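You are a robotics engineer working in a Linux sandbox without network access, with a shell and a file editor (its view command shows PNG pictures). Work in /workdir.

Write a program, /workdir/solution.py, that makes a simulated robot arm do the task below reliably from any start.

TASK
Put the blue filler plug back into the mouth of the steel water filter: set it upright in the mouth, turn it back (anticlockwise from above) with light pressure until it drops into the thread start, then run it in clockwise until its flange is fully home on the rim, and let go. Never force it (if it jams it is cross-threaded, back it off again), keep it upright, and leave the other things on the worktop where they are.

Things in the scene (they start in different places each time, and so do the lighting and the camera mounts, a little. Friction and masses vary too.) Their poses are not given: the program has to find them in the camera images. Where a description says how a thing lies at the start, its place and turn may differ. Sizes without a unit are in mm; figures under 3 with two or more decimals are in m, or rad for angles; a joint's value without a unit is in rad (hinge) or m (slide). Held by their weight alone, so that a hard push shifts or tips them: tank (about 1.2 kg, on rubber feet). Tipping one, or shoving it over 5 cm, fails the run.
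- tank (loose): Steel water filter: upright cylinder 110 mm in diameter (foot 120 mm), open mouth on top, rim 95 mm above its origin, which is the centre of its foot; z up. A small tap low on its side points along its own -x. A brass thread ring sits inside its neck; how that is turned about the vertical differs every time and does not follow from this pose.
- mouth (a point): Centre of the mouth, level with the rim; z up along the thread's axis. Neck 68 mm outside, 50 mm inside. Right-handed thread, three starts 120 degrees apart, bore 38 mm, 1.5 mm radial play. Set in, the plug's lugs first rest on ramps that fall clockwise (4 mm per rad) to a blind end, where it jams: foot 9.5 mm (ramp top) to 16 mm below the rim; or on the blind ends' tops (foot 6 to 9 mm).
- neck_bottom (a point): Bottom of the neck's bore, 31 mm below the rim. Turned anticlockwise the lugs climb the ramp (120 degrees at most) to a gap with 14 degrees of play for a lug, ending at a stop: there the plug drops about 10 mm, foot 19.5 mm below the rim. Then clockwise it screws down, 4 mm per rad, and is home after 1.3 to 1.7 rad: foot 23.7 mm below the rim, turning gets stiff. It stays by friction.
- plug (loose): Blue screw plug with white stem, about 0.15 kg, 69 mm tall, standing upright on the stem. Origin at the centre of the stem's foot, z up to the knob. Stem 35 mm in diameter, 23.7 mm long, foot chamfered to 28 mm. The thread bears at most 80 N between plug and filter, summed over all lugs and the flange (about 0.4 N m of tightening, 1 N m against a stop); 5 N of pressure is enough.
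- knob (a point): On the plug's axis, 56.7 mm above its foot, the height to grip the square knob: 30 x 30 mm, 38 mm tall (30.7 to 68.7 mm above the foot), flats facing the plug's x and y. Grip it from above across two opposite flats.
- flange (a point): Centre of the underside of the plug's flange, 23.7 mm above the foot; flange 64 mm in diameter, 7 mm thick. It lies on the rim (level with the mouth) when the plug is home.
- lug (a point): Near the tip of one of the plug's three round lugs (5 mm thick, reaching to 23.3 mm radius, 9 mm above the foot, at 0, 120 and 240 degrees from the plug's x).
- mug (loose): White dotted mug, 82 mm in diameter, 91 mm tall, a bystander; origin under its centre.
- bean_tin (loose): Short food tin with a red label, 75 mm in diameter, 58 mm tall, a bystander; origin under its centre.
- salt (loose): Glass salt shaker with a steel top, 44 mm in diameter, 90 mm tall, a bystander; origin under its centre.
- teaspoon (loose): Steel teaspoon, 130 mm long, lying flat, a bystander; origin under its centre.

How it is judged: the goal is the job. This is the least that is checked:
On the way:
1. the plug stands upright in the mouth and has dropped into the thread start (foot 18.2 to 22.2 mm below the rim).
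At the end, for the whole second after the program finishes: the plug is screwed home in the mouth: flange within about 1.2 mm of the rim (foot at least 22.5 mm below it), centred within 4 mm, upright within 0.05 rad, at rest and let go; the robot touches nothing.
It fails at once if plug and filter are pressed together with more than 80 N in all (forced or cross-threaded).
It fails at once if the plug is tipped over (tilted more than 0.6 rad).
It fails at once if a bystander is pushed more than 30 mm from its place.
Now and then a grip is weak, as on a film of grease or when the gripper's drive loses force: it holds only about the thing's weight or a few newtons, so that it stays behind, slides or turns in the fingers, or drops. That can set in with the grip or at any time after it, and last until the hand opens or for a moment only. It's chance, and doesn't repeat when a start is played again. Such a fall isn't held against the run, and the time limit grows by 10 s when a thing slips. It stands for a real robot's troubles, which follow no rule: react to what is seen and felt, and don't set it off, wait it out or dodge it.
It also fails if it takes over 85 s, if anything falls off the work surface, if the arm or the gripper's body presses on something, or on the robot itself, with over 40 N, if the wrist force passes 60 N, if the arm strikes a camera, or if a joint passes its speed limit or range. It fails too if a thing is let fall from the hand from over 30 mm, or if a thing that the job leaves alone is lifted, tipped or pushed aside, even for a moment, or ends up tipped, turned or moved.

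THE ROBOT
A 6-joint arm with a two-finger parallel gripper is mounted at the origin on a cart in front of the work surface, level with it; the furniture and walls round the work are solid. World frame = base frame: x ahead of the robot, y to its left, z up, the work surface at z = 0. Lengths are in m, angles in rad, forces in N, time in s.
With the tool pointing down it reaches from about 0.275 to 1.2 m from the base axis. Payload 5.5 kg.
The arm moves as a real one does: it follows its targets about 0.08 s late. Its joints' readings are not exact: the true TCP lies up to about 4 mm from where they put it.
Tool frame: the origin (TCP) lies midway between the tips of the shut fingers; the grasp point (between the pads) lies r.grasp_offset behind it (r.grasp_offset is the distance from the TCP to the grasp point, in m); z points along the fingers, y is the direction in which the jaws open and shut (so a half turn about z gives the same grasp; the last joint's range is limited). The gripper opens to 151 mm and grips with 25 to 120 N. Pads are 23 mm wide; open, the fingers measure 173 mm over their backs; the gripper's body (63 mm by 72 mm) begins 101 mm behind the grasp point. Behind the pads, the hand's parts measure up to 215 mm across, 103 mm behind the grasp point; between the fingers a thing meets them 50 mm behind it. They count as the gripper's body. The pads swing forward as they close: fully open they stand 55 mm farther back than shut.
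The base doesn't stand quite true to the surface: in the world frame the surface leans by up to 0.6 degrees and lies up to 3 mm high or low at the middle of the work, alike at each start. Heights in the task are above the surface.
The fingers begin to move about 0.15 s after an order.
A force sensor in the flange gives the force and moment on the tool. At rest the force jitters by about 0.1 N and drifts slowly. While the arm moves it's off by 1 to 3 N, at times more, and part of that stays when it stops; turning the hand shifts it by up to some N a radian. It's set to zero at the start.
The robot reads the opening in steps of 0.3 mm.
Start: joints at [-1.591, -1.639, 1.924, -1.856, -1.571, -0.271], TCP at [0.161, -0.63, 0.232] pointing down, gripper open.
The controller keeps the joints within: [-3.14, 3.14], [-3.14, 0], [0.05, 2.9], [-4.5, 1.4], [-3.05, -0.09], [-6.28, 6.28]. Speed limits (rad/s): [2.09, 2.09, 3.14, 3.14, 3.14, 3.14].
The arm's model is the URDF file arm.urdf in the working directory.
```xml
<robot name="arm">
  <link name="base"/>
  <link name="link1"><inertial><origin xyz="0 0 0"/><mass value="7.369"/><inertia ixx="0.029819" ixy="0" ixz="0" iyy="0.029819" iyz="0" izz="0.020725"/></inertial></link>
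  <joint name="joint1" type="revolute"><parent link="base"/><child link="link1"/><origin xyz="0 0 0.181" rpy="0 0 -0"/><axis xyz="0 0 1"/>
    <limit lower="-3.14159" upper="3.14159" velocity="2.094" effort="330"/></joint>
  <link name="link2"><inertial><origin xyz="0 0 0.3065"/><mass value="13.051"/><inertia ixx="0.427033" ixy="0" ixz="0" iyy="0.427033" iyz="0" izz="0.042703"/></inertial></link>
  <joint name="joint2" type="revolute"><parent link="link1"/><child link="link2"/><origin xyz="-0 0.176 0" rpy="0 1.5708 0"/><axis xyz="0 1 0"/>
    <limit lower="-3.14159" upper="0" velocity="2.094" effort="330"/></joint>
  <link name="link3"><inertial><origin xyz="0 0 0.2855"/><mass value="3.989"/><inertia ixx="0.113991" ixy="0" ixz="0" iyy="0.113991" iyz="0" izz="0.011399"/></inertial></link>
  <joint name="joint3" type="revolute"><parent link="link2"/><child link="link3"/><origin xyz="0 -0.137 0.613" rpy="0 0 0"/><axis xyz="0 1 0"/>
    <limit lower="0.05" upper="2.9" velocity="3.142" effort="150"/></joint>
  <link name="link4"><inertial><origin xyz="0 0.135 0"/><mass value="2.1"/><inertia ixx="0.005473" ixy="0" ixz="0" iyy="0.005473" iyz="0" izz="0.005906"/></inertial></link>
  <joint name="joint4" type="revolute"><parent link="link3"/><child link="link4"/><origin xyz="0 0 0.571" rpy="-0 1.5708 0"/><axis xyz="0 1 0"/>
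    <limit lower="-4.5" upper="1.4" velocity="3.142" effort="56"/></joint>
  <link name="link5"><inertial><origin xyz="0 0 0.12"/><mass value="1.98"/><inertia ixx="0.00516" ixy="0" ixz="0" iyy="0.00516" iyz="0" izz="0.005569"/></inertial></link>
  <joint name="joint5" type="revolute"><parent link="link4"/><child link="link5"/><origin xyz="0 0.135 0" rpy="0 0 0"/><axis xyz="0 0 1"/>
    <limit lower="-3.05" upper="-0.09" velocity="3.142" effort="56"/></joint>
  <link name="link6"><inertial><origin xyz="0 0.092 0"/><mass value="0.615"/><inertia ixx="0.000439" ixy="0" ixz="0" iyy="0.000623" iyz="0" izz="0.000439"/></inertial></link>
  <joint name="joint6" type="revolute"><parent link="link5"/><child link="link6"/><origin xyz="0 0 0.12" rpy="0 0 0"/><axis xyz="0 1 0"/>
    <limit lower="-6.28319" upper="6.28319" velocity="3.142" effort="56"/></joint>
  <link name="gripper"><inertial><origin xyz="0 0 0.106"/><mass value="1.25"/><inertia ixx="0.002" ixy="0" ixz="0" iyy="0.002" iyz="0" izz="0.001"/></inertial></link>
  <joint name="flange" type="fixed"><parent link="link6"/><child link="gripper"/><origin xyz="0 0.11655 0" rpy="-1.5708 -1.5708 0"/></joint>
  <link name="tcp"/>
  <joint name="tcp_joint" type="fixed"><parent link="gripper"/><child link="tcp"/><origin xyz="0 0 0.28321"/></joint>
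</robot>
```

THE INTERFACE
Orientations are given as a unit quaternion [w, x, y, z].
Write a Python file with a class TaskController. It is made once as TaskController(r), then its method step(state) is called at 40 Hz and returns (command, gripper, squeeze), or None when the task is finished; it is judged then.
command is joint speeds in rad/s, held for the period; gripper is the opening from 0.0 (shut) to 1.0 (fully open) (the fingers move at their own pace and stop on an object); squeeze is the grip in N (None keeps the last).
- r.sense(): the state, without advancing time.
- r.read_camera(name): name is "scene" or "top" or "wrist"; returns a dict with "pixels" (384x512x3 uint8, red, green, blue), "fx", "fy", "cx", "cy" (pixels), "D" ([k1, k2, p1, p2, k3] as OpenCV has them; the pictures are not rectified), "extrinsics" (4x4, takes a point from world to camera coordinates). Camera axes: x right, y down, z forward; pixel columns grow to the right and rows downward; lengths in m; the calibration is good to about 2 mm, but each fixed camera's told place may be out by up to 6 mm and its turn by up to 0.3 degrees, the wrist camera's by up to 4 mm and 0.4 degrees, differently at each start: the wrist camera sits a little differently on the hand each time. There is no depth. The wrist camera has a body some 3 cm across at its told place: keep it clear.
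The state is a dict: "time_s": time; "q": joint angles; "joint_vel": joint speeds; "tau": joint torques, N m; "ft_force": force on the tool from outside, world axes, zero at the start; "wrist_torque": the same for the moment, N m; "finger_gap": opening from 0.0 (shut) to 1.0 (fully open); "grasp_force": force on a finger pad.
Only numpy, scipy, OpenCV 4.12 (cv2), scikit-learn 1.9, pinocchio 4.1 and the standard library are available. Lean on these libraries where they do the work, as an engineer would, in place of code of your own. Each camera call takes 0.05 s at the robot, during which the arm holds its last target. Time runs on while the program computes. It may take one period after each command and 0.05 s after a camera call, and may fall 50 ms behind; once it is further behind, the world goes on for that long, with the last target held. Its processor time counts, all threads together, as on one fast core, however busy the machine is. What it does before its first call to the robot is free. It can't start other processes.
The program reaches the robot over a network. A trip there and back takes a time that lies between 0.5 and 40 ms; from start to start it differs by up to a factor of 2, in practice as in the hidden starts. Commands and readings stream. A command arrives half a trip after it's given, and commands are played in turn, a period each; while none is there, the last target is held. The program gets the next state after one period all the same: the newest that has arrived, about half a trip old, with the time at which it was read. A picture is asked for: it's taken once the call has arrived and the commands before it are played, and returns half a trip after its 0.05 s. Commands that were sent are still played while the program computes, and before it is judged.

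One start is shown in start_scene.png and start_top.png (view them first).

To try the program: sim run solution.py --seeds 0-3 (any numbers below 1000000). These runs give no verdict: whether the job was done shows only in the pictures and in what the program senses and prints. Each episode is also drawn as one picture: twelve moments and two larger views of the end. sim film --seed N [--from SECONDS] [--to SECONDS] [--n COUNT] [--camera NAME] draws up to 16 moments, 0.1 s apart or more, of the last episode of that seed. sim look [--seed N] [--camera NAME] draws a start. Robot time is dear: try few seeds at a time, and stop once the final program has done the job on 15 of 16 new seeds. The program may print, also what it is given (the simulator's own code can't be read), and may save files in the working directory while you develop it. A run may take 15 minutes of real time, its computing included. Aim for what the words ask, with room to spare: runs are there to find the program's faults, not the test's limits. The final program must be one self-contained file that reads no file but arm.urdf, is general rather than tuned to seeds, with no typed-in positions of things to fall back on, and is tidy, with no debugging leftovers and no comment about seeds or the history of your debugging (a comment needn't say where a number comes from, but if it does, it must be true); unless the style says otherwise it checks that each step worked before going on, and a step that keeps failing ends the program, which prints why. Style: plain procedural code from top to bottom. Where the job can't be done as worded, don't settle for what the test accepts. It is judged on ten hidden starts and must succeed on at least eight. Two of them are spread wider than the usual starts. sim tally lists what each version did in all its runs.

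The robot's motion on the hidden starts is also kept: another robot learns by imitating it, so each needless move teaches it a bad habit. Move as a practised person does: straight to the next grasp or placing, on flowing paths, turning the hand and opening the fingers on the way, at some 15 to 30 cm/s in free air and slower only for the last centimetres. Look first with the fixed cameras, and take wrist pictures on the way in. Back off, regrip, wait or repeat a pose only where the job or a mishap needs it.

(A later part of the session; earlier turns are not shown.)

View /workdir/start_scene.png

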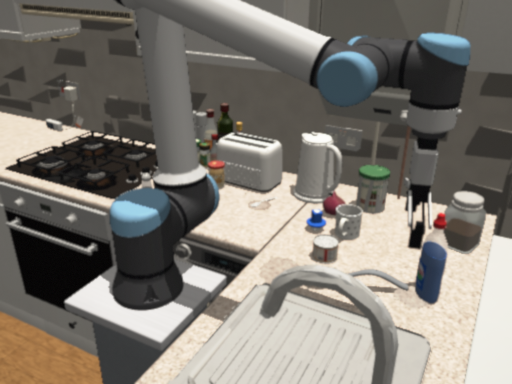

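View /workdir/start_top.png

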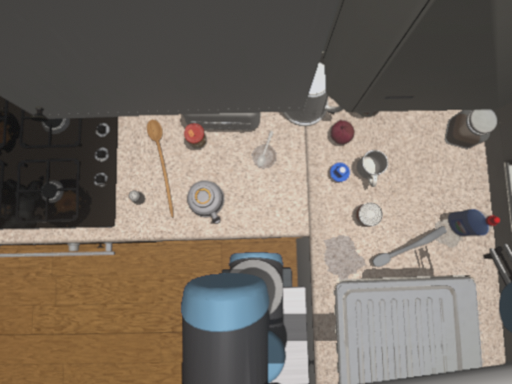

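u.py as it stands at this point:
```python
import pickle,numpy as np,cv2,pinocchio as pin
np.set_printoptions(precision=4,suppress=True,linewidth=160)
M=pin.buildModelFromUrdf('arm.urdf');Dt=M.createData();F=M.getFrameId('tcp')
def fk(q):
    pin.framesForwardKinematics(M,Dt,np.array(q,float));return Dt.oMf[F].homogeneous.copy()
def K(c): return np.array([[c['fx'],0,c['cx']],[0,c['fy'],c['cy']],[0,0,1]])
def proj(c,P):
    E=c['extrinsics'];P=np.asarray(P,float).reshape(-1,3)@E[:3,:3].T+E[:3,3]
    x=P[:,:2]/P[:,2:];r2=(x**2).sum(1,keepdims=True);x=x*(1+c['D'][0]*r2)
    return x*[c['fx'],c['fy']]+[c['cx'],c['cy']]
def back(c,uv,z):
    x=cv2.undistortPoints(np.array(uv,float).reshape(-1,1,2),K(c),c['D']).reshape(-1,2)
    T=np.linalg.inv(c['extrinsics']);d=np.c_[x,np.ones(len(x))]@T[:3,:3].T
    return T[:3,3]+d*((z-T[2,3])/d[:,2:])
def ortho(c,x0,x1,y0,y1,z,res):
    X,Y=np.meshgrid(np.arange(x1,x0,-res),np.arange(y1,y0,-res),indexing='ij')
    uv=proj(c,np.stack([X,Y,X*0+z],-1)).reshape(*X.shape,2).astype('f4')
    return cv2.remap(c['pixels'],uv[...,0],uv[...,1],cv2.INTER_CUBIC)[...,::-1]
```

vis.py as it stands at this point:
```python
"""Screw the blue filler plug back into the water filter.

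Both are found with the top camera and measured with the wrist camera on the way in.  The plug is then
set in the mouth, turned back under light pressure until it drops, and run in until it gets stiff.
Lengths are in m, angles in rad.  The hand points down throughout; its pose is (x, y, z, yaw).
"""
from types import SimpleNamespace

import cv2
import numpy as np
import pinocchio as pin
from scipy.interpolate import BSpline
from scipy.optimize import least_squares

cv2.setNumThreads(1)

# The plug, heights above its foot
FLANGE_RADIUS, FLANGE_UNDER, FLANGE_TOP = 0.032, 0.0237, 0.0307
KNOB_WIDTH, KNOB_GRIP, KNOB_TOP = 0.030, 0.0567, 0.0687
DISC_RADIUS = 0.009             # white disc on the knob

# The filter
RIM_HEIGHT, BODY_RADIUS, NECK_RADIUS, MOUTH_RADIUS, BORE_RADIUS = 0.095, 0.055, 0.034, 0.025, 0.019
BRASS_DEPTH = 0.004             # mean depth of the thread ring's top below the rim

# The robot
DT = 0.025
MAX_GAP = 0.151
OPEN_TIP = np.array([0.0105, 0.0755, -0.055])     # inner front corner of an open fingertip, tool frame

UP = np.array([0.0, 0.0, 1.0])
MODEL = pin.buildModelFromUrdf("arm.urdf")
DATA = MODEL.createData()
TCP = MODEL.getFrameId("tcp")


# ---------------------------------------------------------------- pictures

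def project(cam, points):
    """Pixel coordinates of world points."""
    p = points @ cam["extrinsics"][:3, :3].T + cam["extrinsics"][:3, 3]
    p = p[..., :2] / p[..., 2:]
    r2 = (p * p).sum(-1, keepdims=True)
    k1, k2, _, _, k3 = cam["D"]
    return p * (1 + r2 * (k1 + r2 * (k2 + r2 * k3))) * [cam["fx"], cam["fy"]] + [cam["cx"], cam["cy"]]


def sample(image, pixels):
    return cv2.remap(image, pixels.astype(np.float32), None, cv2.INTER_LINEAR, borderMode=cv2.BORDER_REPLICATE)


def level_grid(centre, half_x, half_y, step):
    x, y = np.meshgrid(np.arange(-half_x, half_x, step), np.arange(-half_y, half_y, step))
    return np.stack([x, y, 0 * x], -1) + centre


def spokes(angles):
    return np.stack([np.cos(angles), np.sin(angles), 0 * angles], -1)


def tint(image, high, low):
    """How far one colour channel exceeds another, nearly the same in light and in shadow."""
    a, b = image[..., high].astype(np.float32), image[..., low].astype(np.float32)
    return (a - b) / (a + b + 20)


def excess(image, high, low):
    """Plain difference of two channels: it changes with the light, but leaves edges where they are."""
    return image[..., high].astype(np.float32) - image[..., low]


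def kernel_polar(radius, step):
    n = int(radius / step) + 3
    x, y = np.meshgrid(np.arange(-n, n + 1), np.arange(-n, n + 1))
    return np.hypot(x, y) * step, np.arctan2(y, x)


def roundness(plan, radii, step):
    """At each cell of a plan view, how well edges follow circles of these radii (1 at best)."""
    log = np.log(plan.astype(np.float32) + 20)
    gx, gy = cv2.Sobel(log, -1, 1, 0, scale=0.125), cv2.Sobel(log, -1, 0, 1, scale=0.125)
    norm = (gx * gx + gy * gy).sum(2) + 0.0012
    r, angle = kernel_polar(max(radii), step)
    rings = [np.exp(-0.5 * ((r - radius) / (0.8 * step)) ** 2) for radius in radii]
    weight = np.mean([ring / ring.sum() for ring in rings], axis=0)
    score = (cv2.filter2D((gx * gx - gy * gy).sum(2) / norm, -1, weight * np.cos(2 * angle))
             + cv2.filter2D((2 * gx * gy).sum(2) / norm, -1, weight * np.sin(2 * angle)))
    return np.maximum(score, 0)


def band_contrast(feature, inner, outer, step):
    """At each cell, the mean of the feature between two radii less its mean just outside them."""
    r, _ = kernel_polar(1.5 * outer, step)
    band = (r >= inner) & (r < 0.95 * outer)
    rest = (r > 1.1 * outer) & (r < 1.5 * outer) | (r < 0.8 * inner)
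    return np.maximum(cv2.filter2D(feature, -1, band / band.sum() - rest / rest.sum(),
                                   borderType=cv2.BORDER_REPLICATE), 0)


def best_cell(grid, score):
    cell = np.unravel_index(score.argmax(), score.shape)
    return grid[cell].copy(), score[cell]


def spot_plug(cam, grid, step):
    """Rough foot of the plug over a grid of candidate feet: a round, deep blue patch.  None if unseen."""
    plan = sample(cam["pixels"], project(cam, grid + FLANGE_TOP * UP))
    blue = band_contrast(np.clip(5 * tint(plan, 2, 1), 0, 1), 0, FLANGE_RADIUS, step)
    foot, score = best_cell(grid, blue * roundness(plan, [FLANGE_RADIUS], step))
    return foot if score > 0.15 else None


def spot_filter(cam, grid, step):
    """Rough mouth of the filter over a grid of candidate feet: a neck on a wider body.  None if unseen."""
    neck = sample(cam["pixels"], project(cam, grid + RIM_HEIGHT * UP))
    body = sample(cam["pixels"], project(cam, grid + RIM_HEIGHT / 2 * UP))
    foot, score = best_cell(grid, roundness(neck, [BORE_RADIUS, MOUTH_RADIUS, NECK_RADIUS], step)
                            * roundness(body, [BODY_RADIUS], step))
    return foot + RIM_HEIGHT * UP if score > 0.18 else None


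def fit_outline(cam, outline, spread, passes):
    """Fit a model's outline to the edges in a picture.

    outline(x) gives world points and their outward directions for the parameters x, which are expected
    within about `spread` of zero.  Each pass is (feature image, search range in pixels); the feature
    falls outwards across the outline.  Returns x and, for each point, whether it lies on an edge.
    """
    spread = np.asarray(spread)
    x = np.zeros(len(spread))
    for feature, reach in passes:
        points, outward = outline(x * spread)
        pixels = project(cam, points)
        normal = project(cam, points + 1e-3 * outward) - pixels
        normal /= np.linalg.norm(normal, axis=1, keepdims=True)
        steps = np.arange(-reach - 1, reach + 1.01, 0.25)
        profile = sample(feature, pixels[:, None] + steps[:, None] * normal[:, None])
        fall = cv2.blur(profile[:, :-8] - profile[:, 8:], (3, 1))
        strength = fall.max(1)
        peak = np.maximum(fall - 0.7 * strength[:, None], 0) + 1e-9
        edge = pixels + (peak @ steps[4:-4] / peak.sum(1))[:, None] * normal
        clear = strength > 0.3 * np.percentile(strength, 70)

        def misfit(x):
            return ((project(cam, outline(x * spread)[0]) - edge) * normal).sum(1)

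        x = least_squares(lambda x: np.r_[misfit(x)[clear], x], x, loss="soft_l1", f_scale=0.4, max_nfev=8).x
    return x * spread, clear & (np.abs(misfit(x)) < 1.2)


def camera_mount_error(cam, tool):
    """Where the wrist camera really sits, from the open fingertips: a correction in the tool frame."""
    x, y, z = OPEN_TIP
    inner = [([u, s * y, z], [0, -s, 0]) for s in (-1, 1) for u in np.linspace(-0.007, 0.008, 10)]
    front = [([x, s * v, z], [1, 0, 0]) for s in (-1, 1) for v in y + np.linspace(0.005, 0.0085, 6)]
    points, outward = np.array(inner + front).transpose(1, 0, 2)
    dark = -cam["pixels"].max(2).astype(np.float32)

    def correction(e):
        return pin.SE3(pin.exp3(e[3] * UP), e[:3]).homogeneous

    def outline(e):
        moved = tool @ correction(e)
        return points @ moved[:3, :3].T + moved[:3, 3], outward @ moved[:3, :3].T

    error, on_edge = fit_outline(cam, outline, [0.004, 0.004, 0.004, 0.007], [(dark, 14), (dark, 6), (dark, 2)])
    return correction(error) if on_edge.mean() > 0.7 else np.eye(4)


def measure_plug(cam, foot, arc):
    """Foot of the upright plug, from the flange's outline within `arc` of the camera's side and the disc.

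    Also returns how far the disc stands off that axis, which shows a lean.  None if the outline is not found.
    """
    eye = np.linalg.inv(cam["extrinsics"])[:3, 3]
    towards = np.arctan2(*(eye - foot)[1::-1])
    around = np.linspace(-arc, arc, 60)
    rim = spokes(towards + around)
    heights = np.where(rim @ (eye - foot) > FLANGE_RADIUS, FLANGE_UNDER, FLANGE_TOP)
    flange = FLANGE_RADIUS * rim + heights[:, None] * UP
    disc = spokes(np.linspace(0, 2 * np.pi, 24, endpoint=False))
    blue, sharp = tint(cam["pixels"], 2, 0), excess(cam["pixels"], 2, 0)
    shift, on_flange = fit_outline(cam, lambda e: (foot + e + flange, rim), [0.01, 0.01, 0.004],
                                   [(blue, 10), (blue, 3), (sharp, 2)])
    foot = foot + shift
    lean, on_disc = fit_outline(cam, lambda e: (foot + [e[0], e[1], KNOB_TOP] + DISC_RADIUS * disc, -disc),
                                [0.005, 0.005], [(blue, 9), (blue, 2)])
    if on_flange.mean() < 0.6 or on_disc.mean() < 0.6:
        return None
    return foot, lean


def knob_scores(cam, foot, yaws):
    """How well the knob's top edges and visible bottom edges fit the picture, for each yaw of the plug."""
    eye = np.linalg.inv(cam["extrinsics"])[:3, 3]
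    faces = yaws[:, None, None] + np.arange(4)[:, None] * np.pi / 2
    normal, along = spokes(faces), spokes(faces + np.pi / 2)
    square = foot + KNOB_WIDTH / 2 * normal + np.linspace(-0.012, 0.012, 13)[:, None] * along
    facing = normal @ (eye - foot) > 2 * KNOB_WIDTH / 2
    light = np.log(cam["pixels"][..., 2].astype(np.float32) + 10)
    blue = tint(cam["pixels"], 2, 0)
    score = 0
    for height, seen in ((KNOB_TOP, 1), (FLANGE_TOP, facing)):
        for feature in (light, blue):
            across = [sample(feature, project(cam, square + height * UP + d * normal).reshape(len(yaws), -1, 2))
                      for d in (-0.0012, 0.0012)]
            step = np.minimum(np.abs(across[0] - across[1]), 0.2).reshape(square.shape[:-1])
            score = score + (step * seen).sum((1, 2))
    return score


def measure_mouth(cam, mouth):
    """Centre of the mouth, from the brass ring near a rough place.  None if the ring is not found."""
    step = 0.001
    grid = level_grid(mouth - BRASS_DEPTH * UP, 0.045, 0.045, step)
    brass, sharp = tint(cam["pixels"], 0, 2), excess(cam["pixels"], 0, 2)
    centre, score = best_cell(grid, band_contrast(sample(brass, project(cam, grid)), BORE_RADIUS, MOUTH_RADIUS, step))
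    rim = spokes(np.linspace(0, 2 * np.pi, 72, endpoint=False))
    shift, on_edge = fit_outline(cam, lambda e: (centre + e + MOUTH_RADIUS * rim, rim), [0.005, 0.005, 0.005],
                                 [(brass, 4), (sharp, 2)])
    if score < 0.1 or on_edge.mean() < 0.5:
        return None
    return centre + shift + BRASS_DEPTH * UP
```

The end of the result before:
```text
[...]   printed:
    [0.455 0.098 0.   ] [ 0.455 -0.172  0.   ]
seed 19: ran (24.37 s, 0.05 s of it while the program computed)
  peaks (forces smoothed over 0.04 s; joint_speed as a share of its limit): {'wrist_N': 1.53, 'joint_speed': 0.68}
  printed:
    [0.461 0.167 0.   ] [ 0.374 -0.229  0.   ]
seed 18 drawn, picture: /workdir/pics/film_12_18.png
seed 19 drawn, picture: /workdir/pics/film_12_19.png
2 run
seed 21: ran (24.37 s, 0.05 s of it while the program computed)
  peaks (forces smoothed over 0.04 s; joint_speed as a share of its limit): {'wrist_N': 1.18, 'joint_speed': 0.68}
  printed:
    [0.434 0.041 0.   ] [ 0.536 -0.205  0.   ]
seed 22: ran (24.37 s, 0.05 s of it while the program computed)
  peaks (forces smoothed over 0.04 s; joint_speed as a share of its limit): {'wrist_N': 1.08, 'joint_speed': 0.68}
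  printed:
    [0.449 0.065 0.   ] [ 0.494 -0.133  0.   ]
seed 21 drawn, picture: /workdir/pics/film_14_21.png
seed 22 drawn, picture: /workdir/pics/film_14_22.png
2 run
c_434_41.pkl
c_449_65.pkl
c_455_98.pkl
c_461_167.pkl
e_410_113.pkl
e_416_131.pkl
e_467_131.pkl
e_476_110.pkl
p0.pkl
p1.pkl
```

```bash
cd /workdir; cat > t4.py <<'E'
from u import *
from vis import *
import glob
from scipy.optimize import least_squares
obs=[];D=[]
for n,f in enumerate(sorted(glob.glob('d/c_*.pkl'))):
  d=pickle.load(open(f,'rb'));P=d['pics'];T=fk(P[1]['st']['q']);E=camera_mount_error(P[1],T);X=np.linalg.inv(P[1]['extrinsics']@T)
  plug=spot_plug(P[0],level_grid(np.array([.45,0,0]),.2,.5,.003),.003);D.append((d,E,X,plug))
  for p in P[2:]:
    T=np.linalg.inv(p['extrinsics'])@np.linalg.inv(X)
    p['extrinsics']=np.linalg.inv(X)@E@X@p['extrinsics']
    def vis(x):
        u=project(p,x);return 45<u[0]<467 and 40<u[1]<345 and not(u[1]>185 and 90<u[0]<440)
    if vis(plug+.04*UP):
      g=spot_plug(p,level_grid(plug,.04,.04,.0015),.0015);r=None if g is None else measure_plug(p,g,2.3)
      if r: obs.append((n,0,T,project(p,r[0]+[*r[1],.0687]),r[0]))
    if vis(d['tank']+.095*UP):
      m=measure_mouth(p,d['tank']+.095*UP)
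      if m is not None: obs.append((n,1,T,project(p,m-.004*UP),m))
c=dict(P[1]);N=len(D)
def res(x,intr):
  r=[]
  for n,k,T,uv,_ in obs:
    v=x[12*n:12*n+12];C=pin.SE3(pin.exp3(v[3:6]),v[:3]).homogeneous
    cc=dict(c,extrinsics=np.linalg.inv(T@D[n][2]@C))
    if intr: cc.update(fx=c['fx']*(1+x[-4]),fy=c['fy']*(1+x[-4]),cx=c['cx']+x[-3]*400,cy=c['cy']+x[-2]*400,D=c['D']+[x[-1],0,0,0,0])
    r.append(project(cc,v[6+3*k:9+3*k])-uv)
  return np.r_[np.ravel(r),x[-4:]*10,np.ravel([x[12*n:12*n+6]*20 for n in range(N)])]
x0=np.r_[np.ravel([np.r_[np.zeros(6),D[n][3]+.0687*UP,D[n][0]['tank']+.091*UP] for n in range(N)]),0,0,0,0]
for intr in(0,1):
  s=least_squares(res,x0,args=(intr,),loss='soft_l1',f_scale=.5,x_scale=.001);print('rms',np.sqrt((s.fun[:2*len(obs)]**2).mean()),len(obs),s.x[-4:])
  for n in range(N):
    v=s.x[12*n:12*n+12];X=D[n][2];C=pin.SE3(pin.exp3(v[3:6]),v[:3]).homogeneous
    Et=X@np.linalg.inv(C)@np.linalg.inv(X);tip=np.array([0,0,-.055,1])
    print(v[:3]*1e3,np.degrees(v[3:6]),v[6:9]*1e3-[0,0,68.7],v[9:]*1e3,'tipshift',((Et@tip-tip)*1e3)[:3],'finger',D[n][1][:3,3]*1e3)
for n,k,T,uv,m in obs: print(n,k,T[:3,3],round(np.arctan2(T[1,0],T[0,0]),1),uv.round(),(m-s.x[12*n+6+3*k:12*n+9+3*k]+[0,0,[.0687,-.004][k]])*1e3)
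E
python3 t4.py; python3 -c "
from u import *
d=pickle.load(open('d/e_467_131.pkl','rb'));P=d['pics']
cv2.imwrite('m.png',np.vstack([cv2.resize(P[i]['pixels'][:200,:,::-1],None,fx=3,fy=3,interpolation=cv2.INTER_CUBIC) for i in (5,0)]))"
```

View /workdir/m.png

```text
rms 0.2547069394129663 51 [0. 0. 0. 0.]
[1.6104 3.3549 1.2253] [ 0.2575 -0.1188 -0.1538] [ 529.5618 -213.5836    0.7009] [430.8161  36.6039  92.9551] tipshift [ 2.8076 -1.2915 -0.4571] finger [ 2.7062 -1.0146 -2.0787]
[0.5806 0.6218 0.2648] [0.1607 0.0793 0.0579] [ 493.6959 -133.3851   -0.6597] [447.2706  69.0309  91.4134] tipshift [ 0.2027 -0.812  -0.2894] finger [-0.     -0.893   0.1064]
[-0.371  -0.2876 -0.0232] [ 0.1876  0.2608 -0.2818] [ 451.3776 -181.7286    3.9939] [453.6772  97.0887  95.4662] tipshift [-0.8577 -0.6282 -0.3525] finger [-0.851  -0.8344 -4.0125]
[2.2631 0.1056 0.0698] [-0.0943  0.2602 -0.2842] [ 366.809  -241.5906    3.203 ] [456.9217 157.1037  93.2294] tipshift [ 0.3886 -3.2583  0.1122] finger [ 0.643  -3.5431 -1.1343]
rms 0.248054661531756 51 [ 0.0055 -0.0001 -0.0007 -0.0034]
[1.7878 3.0606 1.1198] [ 0.3394 -0.1548 -0.1586] [ 529.5805 -213.6091   -0.9865] [430.8164  36.6042  91.1826] tipshift [ 2.2551 -1.354  -0.5791] finger [ 2.7062 -1.0146 -2.0787]
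[0.6757 0.2729 0.1352] [0.234  0.0567 0.0597] [ 493.684  -133.3947   -2.3727] [447.2706  69.0411  89.7098] tipshift [-0.3844 -0.8313 -0.3966] finger [-0.     -0.893   0.1064]
[-0.3403 -0.6082 -0.1355] [ 0.264   0.2504 -0.2809] [ 451.3829 -181.7198    2.3869] [453.6787  97.0984  93.816 ] tipshift [-1.4217 -0.6263 -0.4723] finger [-0.851  -0.8344 -4.0125]
[ 2.1877 -0.2675 -0.0604] [-0.0183  0.2692 -0.2896] [ 366.84   -241.589     1.3106] [456.9181 157.1226  91.4077] tipshift [-0.2308 -3.2178 -0.0026] finger [ 0.643  -3.5431 -1.1343]
0 0 [ 0.48  -0.205  0.2  ] -1.0 [220. 113.] [-1.2271  1.4399 -7.105 ]
0 0 [ 0.48  -0.205  0.11 ] -0.0 [279. 109.] [-1.3165 -0.1352 -5.8326]
0 1 [ 0.45  -0.082  0.25 ] 3.0 [389. 108.] [  2.3586   3.3113 -10.5473]
0 0 [ 0.45  -0.082  0.25 ] 0.0 [403.  60.] [-2.0491 -4.0102 -9.0771]
0 1 [ 0.45  -0.082  0.25 ] 0.0 [139. 166.] [ -3.4299   2.8418 -10.2114]
0 1 [0.434 0.041 0.2  ] -1.5 [268. 155.] [-0.5686  2.637  -7.5055]
0 1 [0.434 0.041 0.2  ] -0.0 [269. 163.] [-3.0955 -0.3376 -9.0768]
0 1 [0.434 0.041 0.2  ] 1.5 [261. 165.] [ 0.0374 -3.1867 -9.3223]
0 0 [0.434 0.041 0.2  ] 3.0 [ 29. 279.] [  7.0452 -11.0353 -13.8998]
0 1 [0.434 0.041 0.2  ] 3.0 [258. 157.] [ 2.9245 -0.2375 -8.3518]
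0 1 [ 0.434 -0.039  0.15 ] 1.5 [252.  67.] [ 0.218 -0.709 -5.233]
0 0 [ 0.45  -0.082  0.15 ] 0.0 [447.  64.] [-1.6397 -3.99   -8.2696]
1 0 [ 0.48  -0.133  0.2  ] -1.0 [251. 146.] [-1.1677  1.3816 -4.1826]
1 0 [ 0.48  -0.133  0.11 ] -0.0 [265. 167.] [-1.9566  0.2853 -4.2911]
1 0 [ 0.48  -0.133  0.11 ] 1.5 [286. 186.] [-0.1433 -1.9936 -4.5136]
1 1 [ 0.45  -0.034  0.25 ] 3.0 [372. 130.] [  2.867    2.6067 -10.9188]
1 0 [ 0.45  -0.034  0.25 ] 0.0 [367.  99.] [-2.16   -1.9936 -5.1059]
1 1 [ 0.45  -0.034  0.25 ] 0.0 [154. 152.] [-2.5682  2.8405 -7.5108]
1 1 [0.449 0.065 0.2  ] -1.5 [265. 167.] [ 0.0495  2.9265 -7.292 ]
1 1 [0.449 0.065 0.2  ] -0.0 [259. 164.] [-2.72    0.2576 -7.5592]
1 1 [0.449 0.065 0.2  ] 1.5 [261. 157.] [-0.2643 -2.4537 -6.9544]
1 0 [0.449 0.065 0.2  ] 3.0 [ 64. 230.] [ 3.0467 -7.1034 -7.9803]
1 1 [0.449 0.065 0.2  ] 3.0 [268. 159.] [ 3.1647 -0.4169 -8.8672]
1 1 [ 0.449 -0.015  0.15 ] 1.5 [253.  57.] [ 0.1734 -0.3786 -4.189 ]
1 0 [ 0.45  -0.034  0.15 ] 0.0 [399. 114.] [-2.0025 -2.1121 -4.4761]
1 1 [ 0.45  -0.034  0.15 ] 0.0 [120. 184.] [-2.5546  3.3655 -6.2947]
2 0 [ 0.455 -0.172  0.2  ] -1.0 [274. 150.] [-1.7849  1.5828 -8.3702]
2 0 [ 0.455 -0.172  0.11 ] -0.0 [279. 196.] [-2.6599  0.0994 -8.7605]
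2 0 [ 0.455 -0.172  0.11 ] 1.5 [261. 205.] [-0.6645 -2.4629 -8.6502]
2 0 [ 0.455 -0.172  0.11 ] 3.0 [249. 188.] [ 1.8069 -0.5598 -8.199 ]
2 0 [ 0.45  -0.037  0.25 ] 3.0 [120. 166.] [  1.4544  -4.6634 -11.3438]
2 1 [ 0.45  -0.037  0.25 ] 3.0 [407. 135.] [  3.6693   3.5005 -14.9967]
2 0 [ 0.45  -0.037  0.25 ] 0.0 [409. 146.] [ -4.183   -3.5508 -11.8189]
2 1 [ 0.45  -0.037  0.25 ] 0.0 [120. 147.] [ -3.3461   4.0815 -12.7215]
2 1 [0.455 0.098 0.2  ] -1.5 [265. 164.] [ -0.0265   3.3737 -12.2702]
2 1 [0.455 0.098 0.2  ] -0.0 [265. 166.] [ -2.9085   0.2218 -11.2931]
2 1 [0.455 0.098 0.2  ] 1.5 [262. 166.] [ -0.3007  -2.9959 -11.1231]
2 1 [0.455 0.098 0.2  ] 3.0 [263. 163.] [  3.4921  -0.6006 -12.6394]
2 1 [0.455 0.018 0.15 ] 1.5 [255.  66.] [ 0.0621 -0.6931 -8.7052]
2 0 [ 0.45  -0.037  0.15 ] 0.0 [452. 174.] [ -3.9569  -3.943  -10.9567]
2 1 [ 0.45  -0.037  0.15 ] 0.0 [ 76. 178.] [ -3.417    5.1034 -12.2245]
3 0 [ 0.374 -0.229  0.2  ] -1.0 [275. 147.] [-1.4575  1.3925 -9.2396]
3 0 [ 0.374 -0.229  0.11 ] 3.0 [241. 180.] [ 1.7261 -0.6172 -7.698 ]
3 0 [ 0.4175 -0.031   0.25  ] 3.0 [ 45. 122.] [ -1.0729  -8.0312 -12.609 ]
3 0 [ 0.4175 -0.031   0.25  ] 0.0 [460. 193.] [ -6.2203  -7.1393 -14.3056]
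3 1 [ 0.4175 -0.031   0.25  ] 0.0 [ 59. 107.] [ -1.2673   5.6231 -10.8293]
3 1 [0.461 0.167 0.2  ] -1.5 [266. 150.] [ 0.1118  2.2335 -8.7528]
3 1 [0.461 0.167 0.2  ] -0.0 [272. 166.] [-2.3327  0.068  -7.4671]
3 1 [0.461 0.167 0.2  ] 1.5 [256. 173.] [-0.4068 -2.6086 -7.8487]
3 1 [0.461 0.167 0.2  ] 3.0 [248. 158.] [ 2.5092 -0.8439 -9.3062]
3 1 [0.461 0.087 0.15 ] 1.5 [248.  78.] [ 0.0576 -0.3617 -5.8389]
```

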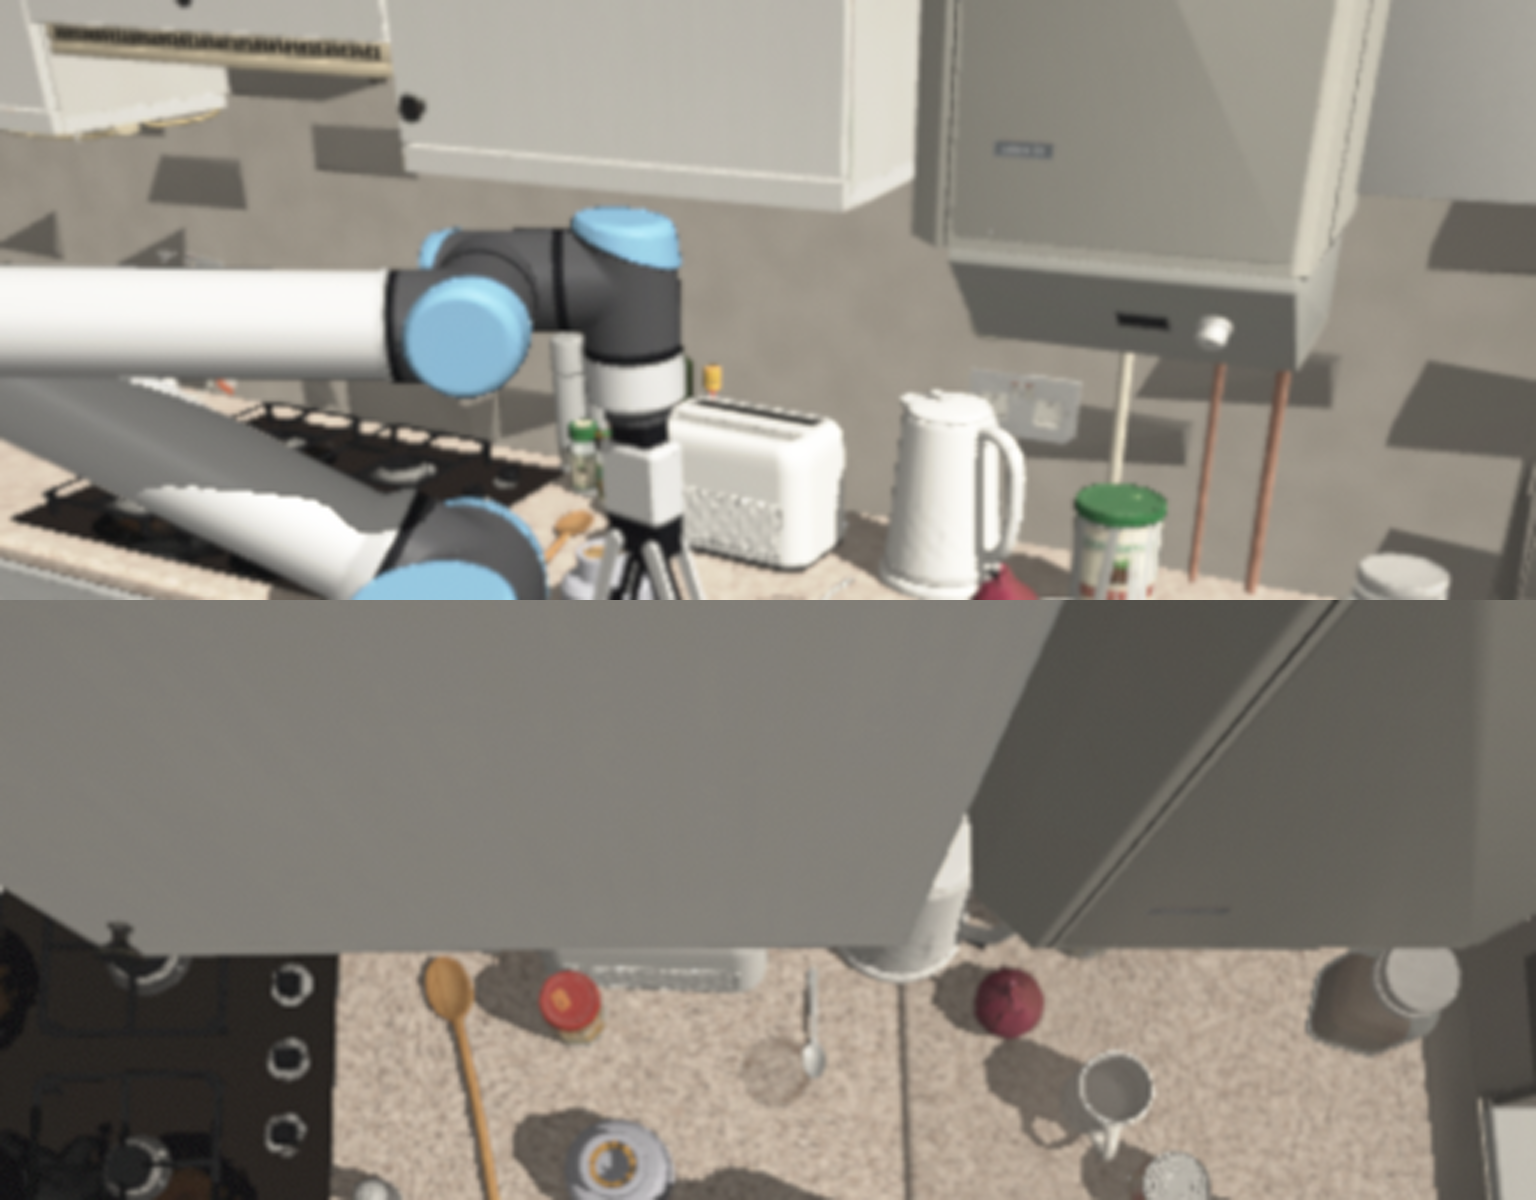

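```bash
cd /workdir; python3 -c "
from u import *
d=pickle.load(open('d/e_467_131.pkl','rb'));P=d['pics']
def Pm(c): return c['extrinsics'][:3]
def un(c,u): return cv2.undistortPoints((np.array([[u]],float)-1)/3,K(c),c['D']).reshape(2,1)
for a,b in [((842,210),(880,345)),((405,172),(125,350)),((950,252),(1045,346)),((1300,280),(1475,345))]:
  X=cv2.triangulatePoints(Pm(P[5]),Pm(P[0]),un(P[5],a),un(P[0],b));X=X[:3,0]/X[3];print(X,proj(P[5],X)*3,proj(P[0],X)*3)
"
sed -i 's/flange = FLANGE_RADIUS \* rim/flange = FLANGE_OUTLINE * rim/; s/centre + e + MOUTH_RADIUS \* rim/centre + e + BRASS_OUTLINE * rim/; s/^DISC_RADIUS.*/&\nFLANGE_OUTLINE = 0.0315         # radius of the flange as it shows in wrist pictures/; s/^BRASS_DEPTH = 0.004 /BRASS_OUTLINE = 0.0246          # outer radius of the thread ring as it shows in wrist pictures\nBRASS_DEPTH = 0.0035/' vis.py
cat > t3.py <<'E'
from u import *
from vis import *
import vis,glob
of=vis.fit_outline
def ff(*a):
    r=of(*a);fr.append(round(r[1].mean(),2));return r
vis.fit_outline=ff;fr=[]
out=[]
for n in sorted(glob.glob('d/[ec]_*')):
  d=pickle.load(open(n,'rb'));P=d['pics'];T=fk(P[1]['st']['q']);E=camera_mount_error(P[1],T);X=np.linalg.inv(P[1]['extrinsics']@T)
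  print(n);plug=spot_plug(P[0],level_grid(np.array([.45,0,0]),.2,.5,.003),.003)
  for p in P[2:]:
    if p['name']=='wrist': p['extrinsics']=np.linalg.inv(X)@E@X@p['extrinsics']
  for i in (2,3,4):
    if '467_131' in n: break
    fr.clear();f=spot_plug(P[i],level_grid(plug,.06,.06,.0015),.0015)
    if f is None: print('unseen');continue
    r=measure_plug(P[i],f,2.3)
    if r is None: print('none',fr);r=(f,np.zeros(2))
    Y=np.radians(np.arange(0,90,1.5));s=knob_scores(P[i],r[0]+[*r[1],0],Y)
    print(' plug',r[0]*1e3,r[1]*1e3,np.degrees(Y[s.argmax()]).round(1),round(s.max()/np.median(s),2),np.array(fr))
    im=cv2.resize(P[i]['pixels'][...,::-1],None,fx=3,fy=3,interpolation=cv2.INTER_CUBIC)
    q=np.r_[r[0]+.0687*UP+.0212*spokes(Y[s.argmax()]+np.pi/4+np.arange(4)*np.pi/2),r[0]+.0237*UP+.032*spokes(np.arange(20)*.314),r[0]+.0687*UP+.009*spokes(np.arange(10)*.628)]
    for u in project(P[i],q): cv2.circle(im,tuple((u*3+1).round().astype(int)),1,(0,255,0),-1)
    u=(project(P[i],r[0]+.04*UP)*3).astype(int);out.append(cv2.getRectSubPix(im,(320,320),(float(u[0]),float(u[1]))))
  for i in ((7,8) if 'e_' in n else (11,12,14)):
    fr.clear();m=measure_mouth(P[i],d['tank']+.095*UP);print(' mouth',m if m is None else m*1e3,np.array(fr))
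out+=[out[0]]*5
cv2.imwrite('m.png',np.vstack([np.hstack(out[5*i:5*i+5]) for i in range(4)]))
E
OMP_NUM_THREADS=1 python3 t3.py
```

View /workdir/m.png

```text
[ 0.5827 -0.1143  0.4913] [[832.6175 210.9907]] [[889.6684 338.0809]]
[0.578  0.4505 0.4944] [[405.9133 171.1524]] [[121.6144 350.9331]]
[ 0.5876 -0.2413  0.4584] [[946.7914 251.7277]] [[1046.6873  343.6149]]
[ 0.5852 -0.585   0.4631] [[1299.9743  278.439 ]] [[1472.9181  344.4305]]
d/c_434_41.pkl
 plug [ 528.3581 -213.1231   -2.0784] [ 0.569  -0.0057] 7.5 1.11 [0.98 1.  ]
 plug [ 528.852  -213.5232   -2.0494] [ 0.3321 -0.0912] 6.0 1.59 [0.8 1. ]
 plug [ 530.1088 -215.2112   -3.6364] [0.6755 0.5382] 7.5 1.39 [0.85 0.67]
 mouth [429.1755  36.3913  90.9708] [0.88]
 mouth [430.9507  34.8944  90.7417] [0.86]
 mouth [431.1267  36.0664  93.9554] [0.94]
d/c_449_65.pkl
 plug [ 493.0841 -133.1239   -0.7568] [ 0.2887 -0.0309] 30.0 1.29 [0.98 1.  ]
 plug [ 492.868  -133.0802   -1.871 ] [ 0.371  -0.0827] 31.5 1.47 [0.83 0.96]
 plug [ 493.3757 -134.0545   -2.1748] [ 0.5866 -0.1222] 27.0 1.41 [0.92 1.  ]
 mouth [446.0192  69.278   91.0312] [0.86]
 mouth [447.093   67.9588  91.6252] [0.88]
 mouth [447.5234  68.7395  93.5858] [0.96]
d/c_455_98.pkl
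 plug [ 450.4241 -181.0802   -0.3391] [ 0.4932 -0.0017] 82.5 1.69 [1. 1.]
 plug [ 450.1942 -181.4202   -1.7183] [ 0.3343 -0.1632] 78.0 1.59 [0.93 1.  ]
 plug [ 450.8321 -182.6522   -1.7855] [ 0.5308 -0.1035] 79.5 1.29 [0.93 1.  ]
 mouth [452.2521  97.39    91.362 ] [0.86]
 mouth [453.4452  95.5799  91.5403] [0.86]
 mouth [453.8035  96.5767  93.1323] [0.89]
d/c_461_167.pkl
 plug [ 366.2741 -241.2084   -1.6104] [0.3282 0.157 ] 30.0 1.24 [0.97 1.  ]
 plug [ 365.7734 -241.3347   -2.1789] [ 0.3859 -0.1827] 31.5 1.78 [0.93 0.67]
 plug [ 366.3417 -242.3052   -2.0776] [ 0.6265 -0.3622] 31.5 1.44 [0.93 0.96]
 mouth [456.0717 157.3609  92.7605] [0.89]
 mouth [456.6637 156.0978  92.4174] [0.88]
 mouth [457.1255 157.0427  93.6064] [0.94]
d/e_410_113.pkl
 plug [512.6559 -62.9737  -2.5942] [ 0.4881 -0.0408] 36.0 1.75 [0.97 1.  ]
 plug [512.6075 -63.6775  -0.0455] [ 0.4704 -0.2015] 34.5 1.79 [0.9 1. ]
 plug [512.4536 -63.881   -0.9899] [ 0.3952 -0.0345] 34.5 1.63 [0.83 1.  ]
 mouth [407.686  108.7538  92.8475] [0.82]
 mouth [408.648  107.5306  93.5331] [0.96]
d/e_416_131.pkl
none [np.float64(0.9), np.float64(0.58)]
 plug [ 368.5 -237.5    0. ] [0. 0.] 81.0 1.42 [0.9  0.58]
 plug [ 366.2569 -240.3189   -0.9853] [ 0.702  -0.3493] 85.5 1.44 [0.9 1. ]
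 plug [ 366.1287 -241.1469   -1.6045] [ 0.8759 -0.2944] 78.0 1.54 [0.8 1. ]
 mouth [415.5161 131.9593  91.9407] [0.81]
 mouth [417.5832 129.8791  93.3465] [0.93]
d/e_467_131.pkl
 mouth [462.4546 133.6133  89.9367] [0.78]
 mouth [464.6148 131.1987  92.0654] [0.94]
d/e_476_110.pkl
 plug [ 472.558  -105.5515   -4.0669] [ 0.7054 -0.451 ] 42.0 1.54 [1. 1.]
 plug [ 472.366  -107.4492   -2.3312] [ 0.5326 -0.0306] 39.0 1.93 [0.88 1.  ]
 plug [ 472.9717 -107.8241   -0.9157] [ 0.6572 -0.0047] 43.5 1.64 [0.88 0.96]
 mouth [479.9668 117.3205  92.6285] [0.82]
 mouth [481.2547 116.0595  93.0029] [0.9]
```

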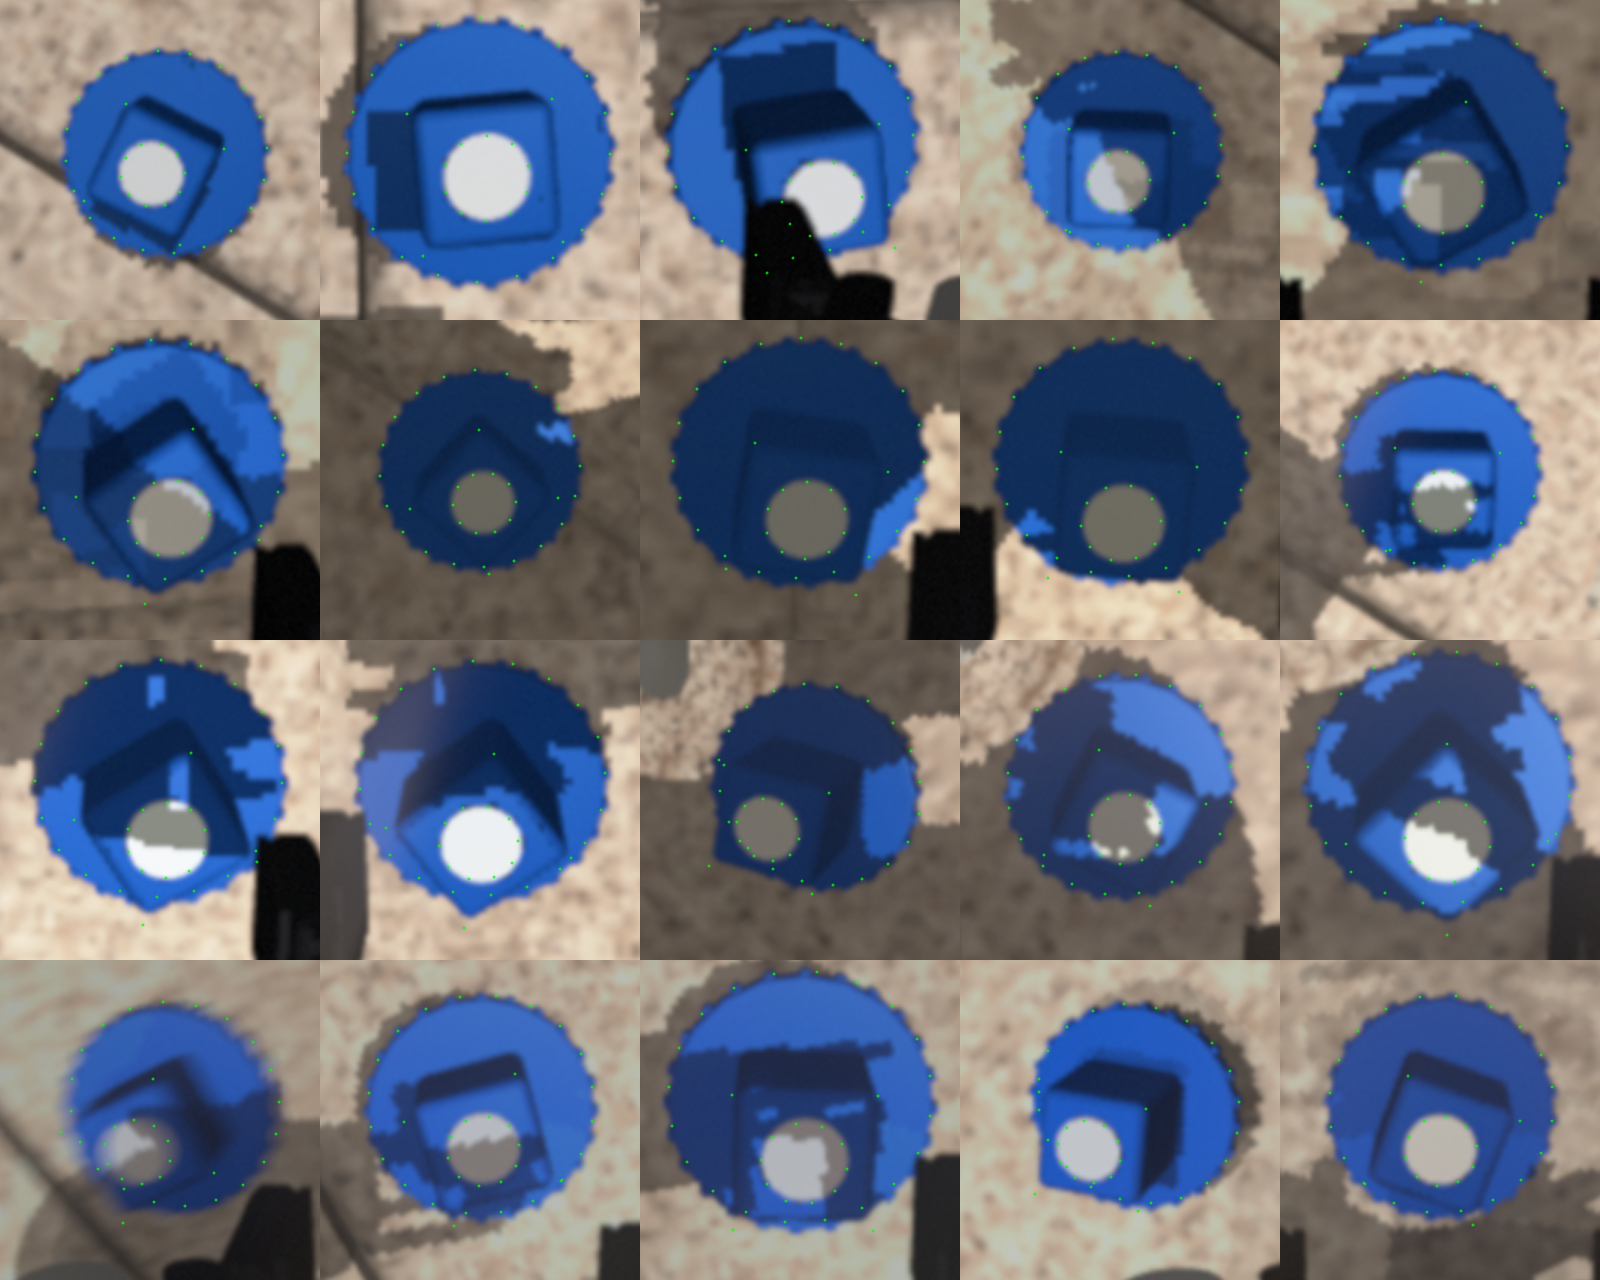

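```bash
cd /workdir; time (for s in $(seq 100 219); do sim look --seed $s --camera top; done | sed 's/picture: //' > tl.txt); cat > t5.py <<'E'
from u import *
from vis import *
import vis
c=pickle.load(open('d/e_410_113.pkl','rb'))['pics'][0]
sift=cv2.SIFT_create(3000,contrastThreshold=.01);g=lambda im:cv2.equalizeHist(cv2.cvtColor(im,cv2.COLOR_RGB2GRAY))
mask=np.zeros((384,512),'u1');mask[120:240]=255;mask[240:,340:]=255
k0,d0=sift.detectAndCompute(g(c['pixels']),mask);R=[];sc=[]
ob=vis.best_cell
def bc(grid,s):
    r=ob(grid,s);s=s.copy();s[np.linalg.norm(grid-r[0],axis=2)<.04]=0;sc.extend([r[1],s.max()]);return r
vis.best_cell=bc
for n,f in enumerate(open('tl.txt').read().split()):
    im=cv2.imread(f)[...,::-1].copy();k,d=sift.detectAndCompute(g(im),None)
    m=[a for a,b in cv2.BFMatcher().knnMatch(d0,d,2) if a.distance<.8*b.distance]
    W=back(c,[k0[a.queryIdx].pt for a in m],0);U=np.array([k[a.trainIdx].pt for a in m])
    E=c['extrinsics'];ok,rv,tv,inl=cv2.solvePnPRansac(W,U,K(c),c['D'],reprojectionError=1.5,iterationsCount=500)
    E=np.eye(4);E[:3,:3]=cv2.Rodrigues(rv)[0];E[:3,3]=tv.ravel();cc=dict(c,extrinsics=E,pixels=im)
    G=level_grid(np.array([.465,0,0]),.205,.55,.003);sc.clear();p=spot_plug(cc,G,.003);t=spot_filter(cc,G,.003)
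    if p is None or t is None: print('miss',n+100,sc);continue
    R.append([n+100,*p[:2],*t[:2],np.linalg.norm((p-t)[:2]),*sc,len(inl)])
R=np.array(R);np.save('R.npy',R);print(np.percentile(R,[0,5,25,50,75,95,100],axis=0));print(R[np.argsort(-R[:,1])[:8]]);print(R[np.argsort(-R[:,3])[:4]]);print(R[np.argsort(R[:,5])[:4]]);print(R[np.argsort(R[:,6]-R[:,7])[:4]]);print(R[np.argsort(R[:,8]-R[:,9])[:4]])
E
python3 t5.py
python3 - <<'E'
s=open('vis.py').read()
a=s.index("    square = foot + KNOB_WIDTH");b=s.index("def measure_mouth")
s=s[:a]+'''    square = foot + KNOB_OUTLINE * normal + np.linspace(-0.011, 0.011, 15)[:, None] * along
    facing = normal @ (eye - foot) > KNOB_WIDTH
    light = np.log(cam["pixels"][..., 2].astype(np.float32) + 10)
    score = 0
    for height, seen in ((KNOB_TOP, True), (FLANGE_TOP, facing)):
        def change(direction, inset):
            ends = [project(cam, square + height * UP - inset * normal + d * direction) for d in (-0.0007, 0.0007)]
            return np.subtract(*(sample(light, end.reshape(len(yaws), -1, 2)) for end in ends)) ** 2

        for inset in (-0.0006, 0.0006):
            across, lengthwise = change(normal, inset), change(along, inset)
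            fit = (across - 3 * lengthwise) / (across + 3 * lengthwise + 0.002)
            score = score + (fit.reshape(square.shape[:-1]) * seen).sum((1, 2))
    return score


'''+s[b:]
s=s.replace("DISC_RADIUS = 0.009 ","KNOB_OUTLINE = 0.0143           # axis to the knob's rounded edges\nDISC_RADIUS = 0.009 ").replace("FLANGE_RADIUS, FLANGE_UNDER, FLANGE_TOP)\n    flange","X").replace("> FLANGE_RADIUS, FLANGE_UNDER, FLANGE_TOP)","> FLANGE_RADIUS, FLANGE_UNDER + 0.002, FLANGE_TOP)")
open('vis.py','w').write(s)
E
sed -i 's/round(s.max()\/np.median(s),2)/s.max().round(),np.roll(s,-s.argmax())[10:-10].max().round()/' t3.py; python3 t3.py | grep -v mouth
```

```text
[[100.       0.311   -0.367    0.389   -0.07     0.1124   0.6119   0.0034   0.3316   0.0624 115.    ]
 [105.95     0.3559  -0.34     0.4099  -0.0133   0.1412   0.696    0.0156   0.3716   0.0789 157.2   ]
 [129.75     0.4213  -0.2717   0.4333   0.0523   0.2034   0.7704   0.0799   0.4448   0.0987 230.75  ]
 [159.5      0.458   -0.2215   0.458    0.092    0.2792   0.8049   0.1451   0.4773   0.1113 294.5   ]
 [189.25     0.4948  -0.0992   0.4738   0.131    0.3713   0.8348   0.1686   0.5101   0.1264 384.75  ]
 [213.05     0.533   -0.0308   0.4912   0.1672   0.4287   0.8565   0.1857   0.5394   0.1536 511.5   ]
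 [219.       0.56    -0.016    0.512    0.191    0.4851   0.8654   0.2034   0.5822   0.1873 599.    ]]
[[137.       0.56    -0.127    0.479   -0.049    0.1124   0.8509   0.1584   0.5075   0.1535 284.    ]
 [202.       0.56    -0.169    0.458    0.008    0.2043   0.7832   0.1388   0.5249   0.1076 275.    ]
 [176.       0.554   -0.115    0.425    0.011    0.1803   0.8406   0.1497   0.5163   0.1488 400.    ]
 [151.       0.539   -0.349    0.458    0.008    0.3661   0.7635   0.1046   0.3507   0.094  261.    ]
 [113.       0.533   -0.274    0.458    0.023    0.3063   0.8372   0.1187   0.5129   0.0915 477.    ]
 [198.       0.533   -0.277    0.413    0.074    0.3709   0.8216   0.1494   0.4764   0.1106 316.    ]
 [163.       0.533   -0.22     0.47     0.062    0.289    0.7335   0.111    0.3866   0.1197 333.    ]
 [160.       0.53    -0.232    0.446    0.155    0.396    0.7913   0.0893   0.469    0.1419 234.    ]]
[[104.       0.527   -0.19     0.512    0.119    0.3094   0.7934   0.1497   0.5289   0.1285 364.    ]
 [216.       0.476   -0.184    0.5      0.083    0.2681   0.7999   0.1437   0.4749   0.1384 268.    ]
 [194.       0.464   -0.244    0.497    0.062    0.3078   0.8504   0.1834   0.5271   0.1045 549.    ]
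 [105.       0.473   -0.112    0.494    0.107    0.22     0.8142   0.1692   0.5044   0.121  291.    ]]
[[137.       0.56    -0.127    0.479   -0.049    0.1124   0.8509   0.1584   0.5075   0.1535 284.    ]
 [127.       0.446   -0.016    0.437    0.098    0.1144   0.838    0.0833   0.4517   0.1159 325.    ]
 [174.       0.44    -0.025    0.419    0.098    0.1248   0.7157   0.0344   0.4654   0.1447 354.    ]
 [117.       0.512   -0.085    0.437    0.017    0.1266   0.7734   0.1525   0.4144   0.1058 227.    ]]
[[177.       0.476   -0.04     0.488    0.104    0.1445   0.6119   0.1226   0.3833   0.0667 326.    ]
 [187.       0.395   -0.16     0.458   -0.013    0.1599   0.7447   0.1476   0.3593   0.0861 202.    ]
 [169.       0.476   -0.052    0.413    0.104    0.1682   0.6885   0.085    0.4581   0.0976 309.    ]
 [203.       0.515   -0.202    0.488    0.173    0.376    0.7551   0.1489   0.4451   0.1087 312.    ]]
[[123.       0.467   -0.073    0.449    0.062    0.1362   0.8048   0.1408   0.372    0.132  118.    ]
 [197.       0.44    -0.028    0.473    0.152    0.183    0.6904   0.0034   0.4326   0.1873 286.    ]
 [154.       0.422   -0.151    0.44     0.128    0.2796   0.7991   0.1901   0.336    0.0894 231.    ]
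 [218.       0.395   -0.289    0.464    0.092    0.3872   0.8172   0.1815   0.3725   0.1244 115.    ]]

real	5m59.763s
user	0m3.271s
sys	0m0.906s
Traceback (most recent call last):
  File "/workdir/t3.py", line 2, in <module>
    from vis import *
  File "/workdir/vis.py", line 182
    heights = np.where(rim @ (eye - foot) > X = FLANGE_OUTLINE * rim + heights[:, None] * UP
                       ^^^^^^^^^^^^^^^^^^^^^^^^
SyntaxError: expression cannot contain assignment, perhaps you meant "=="?
```

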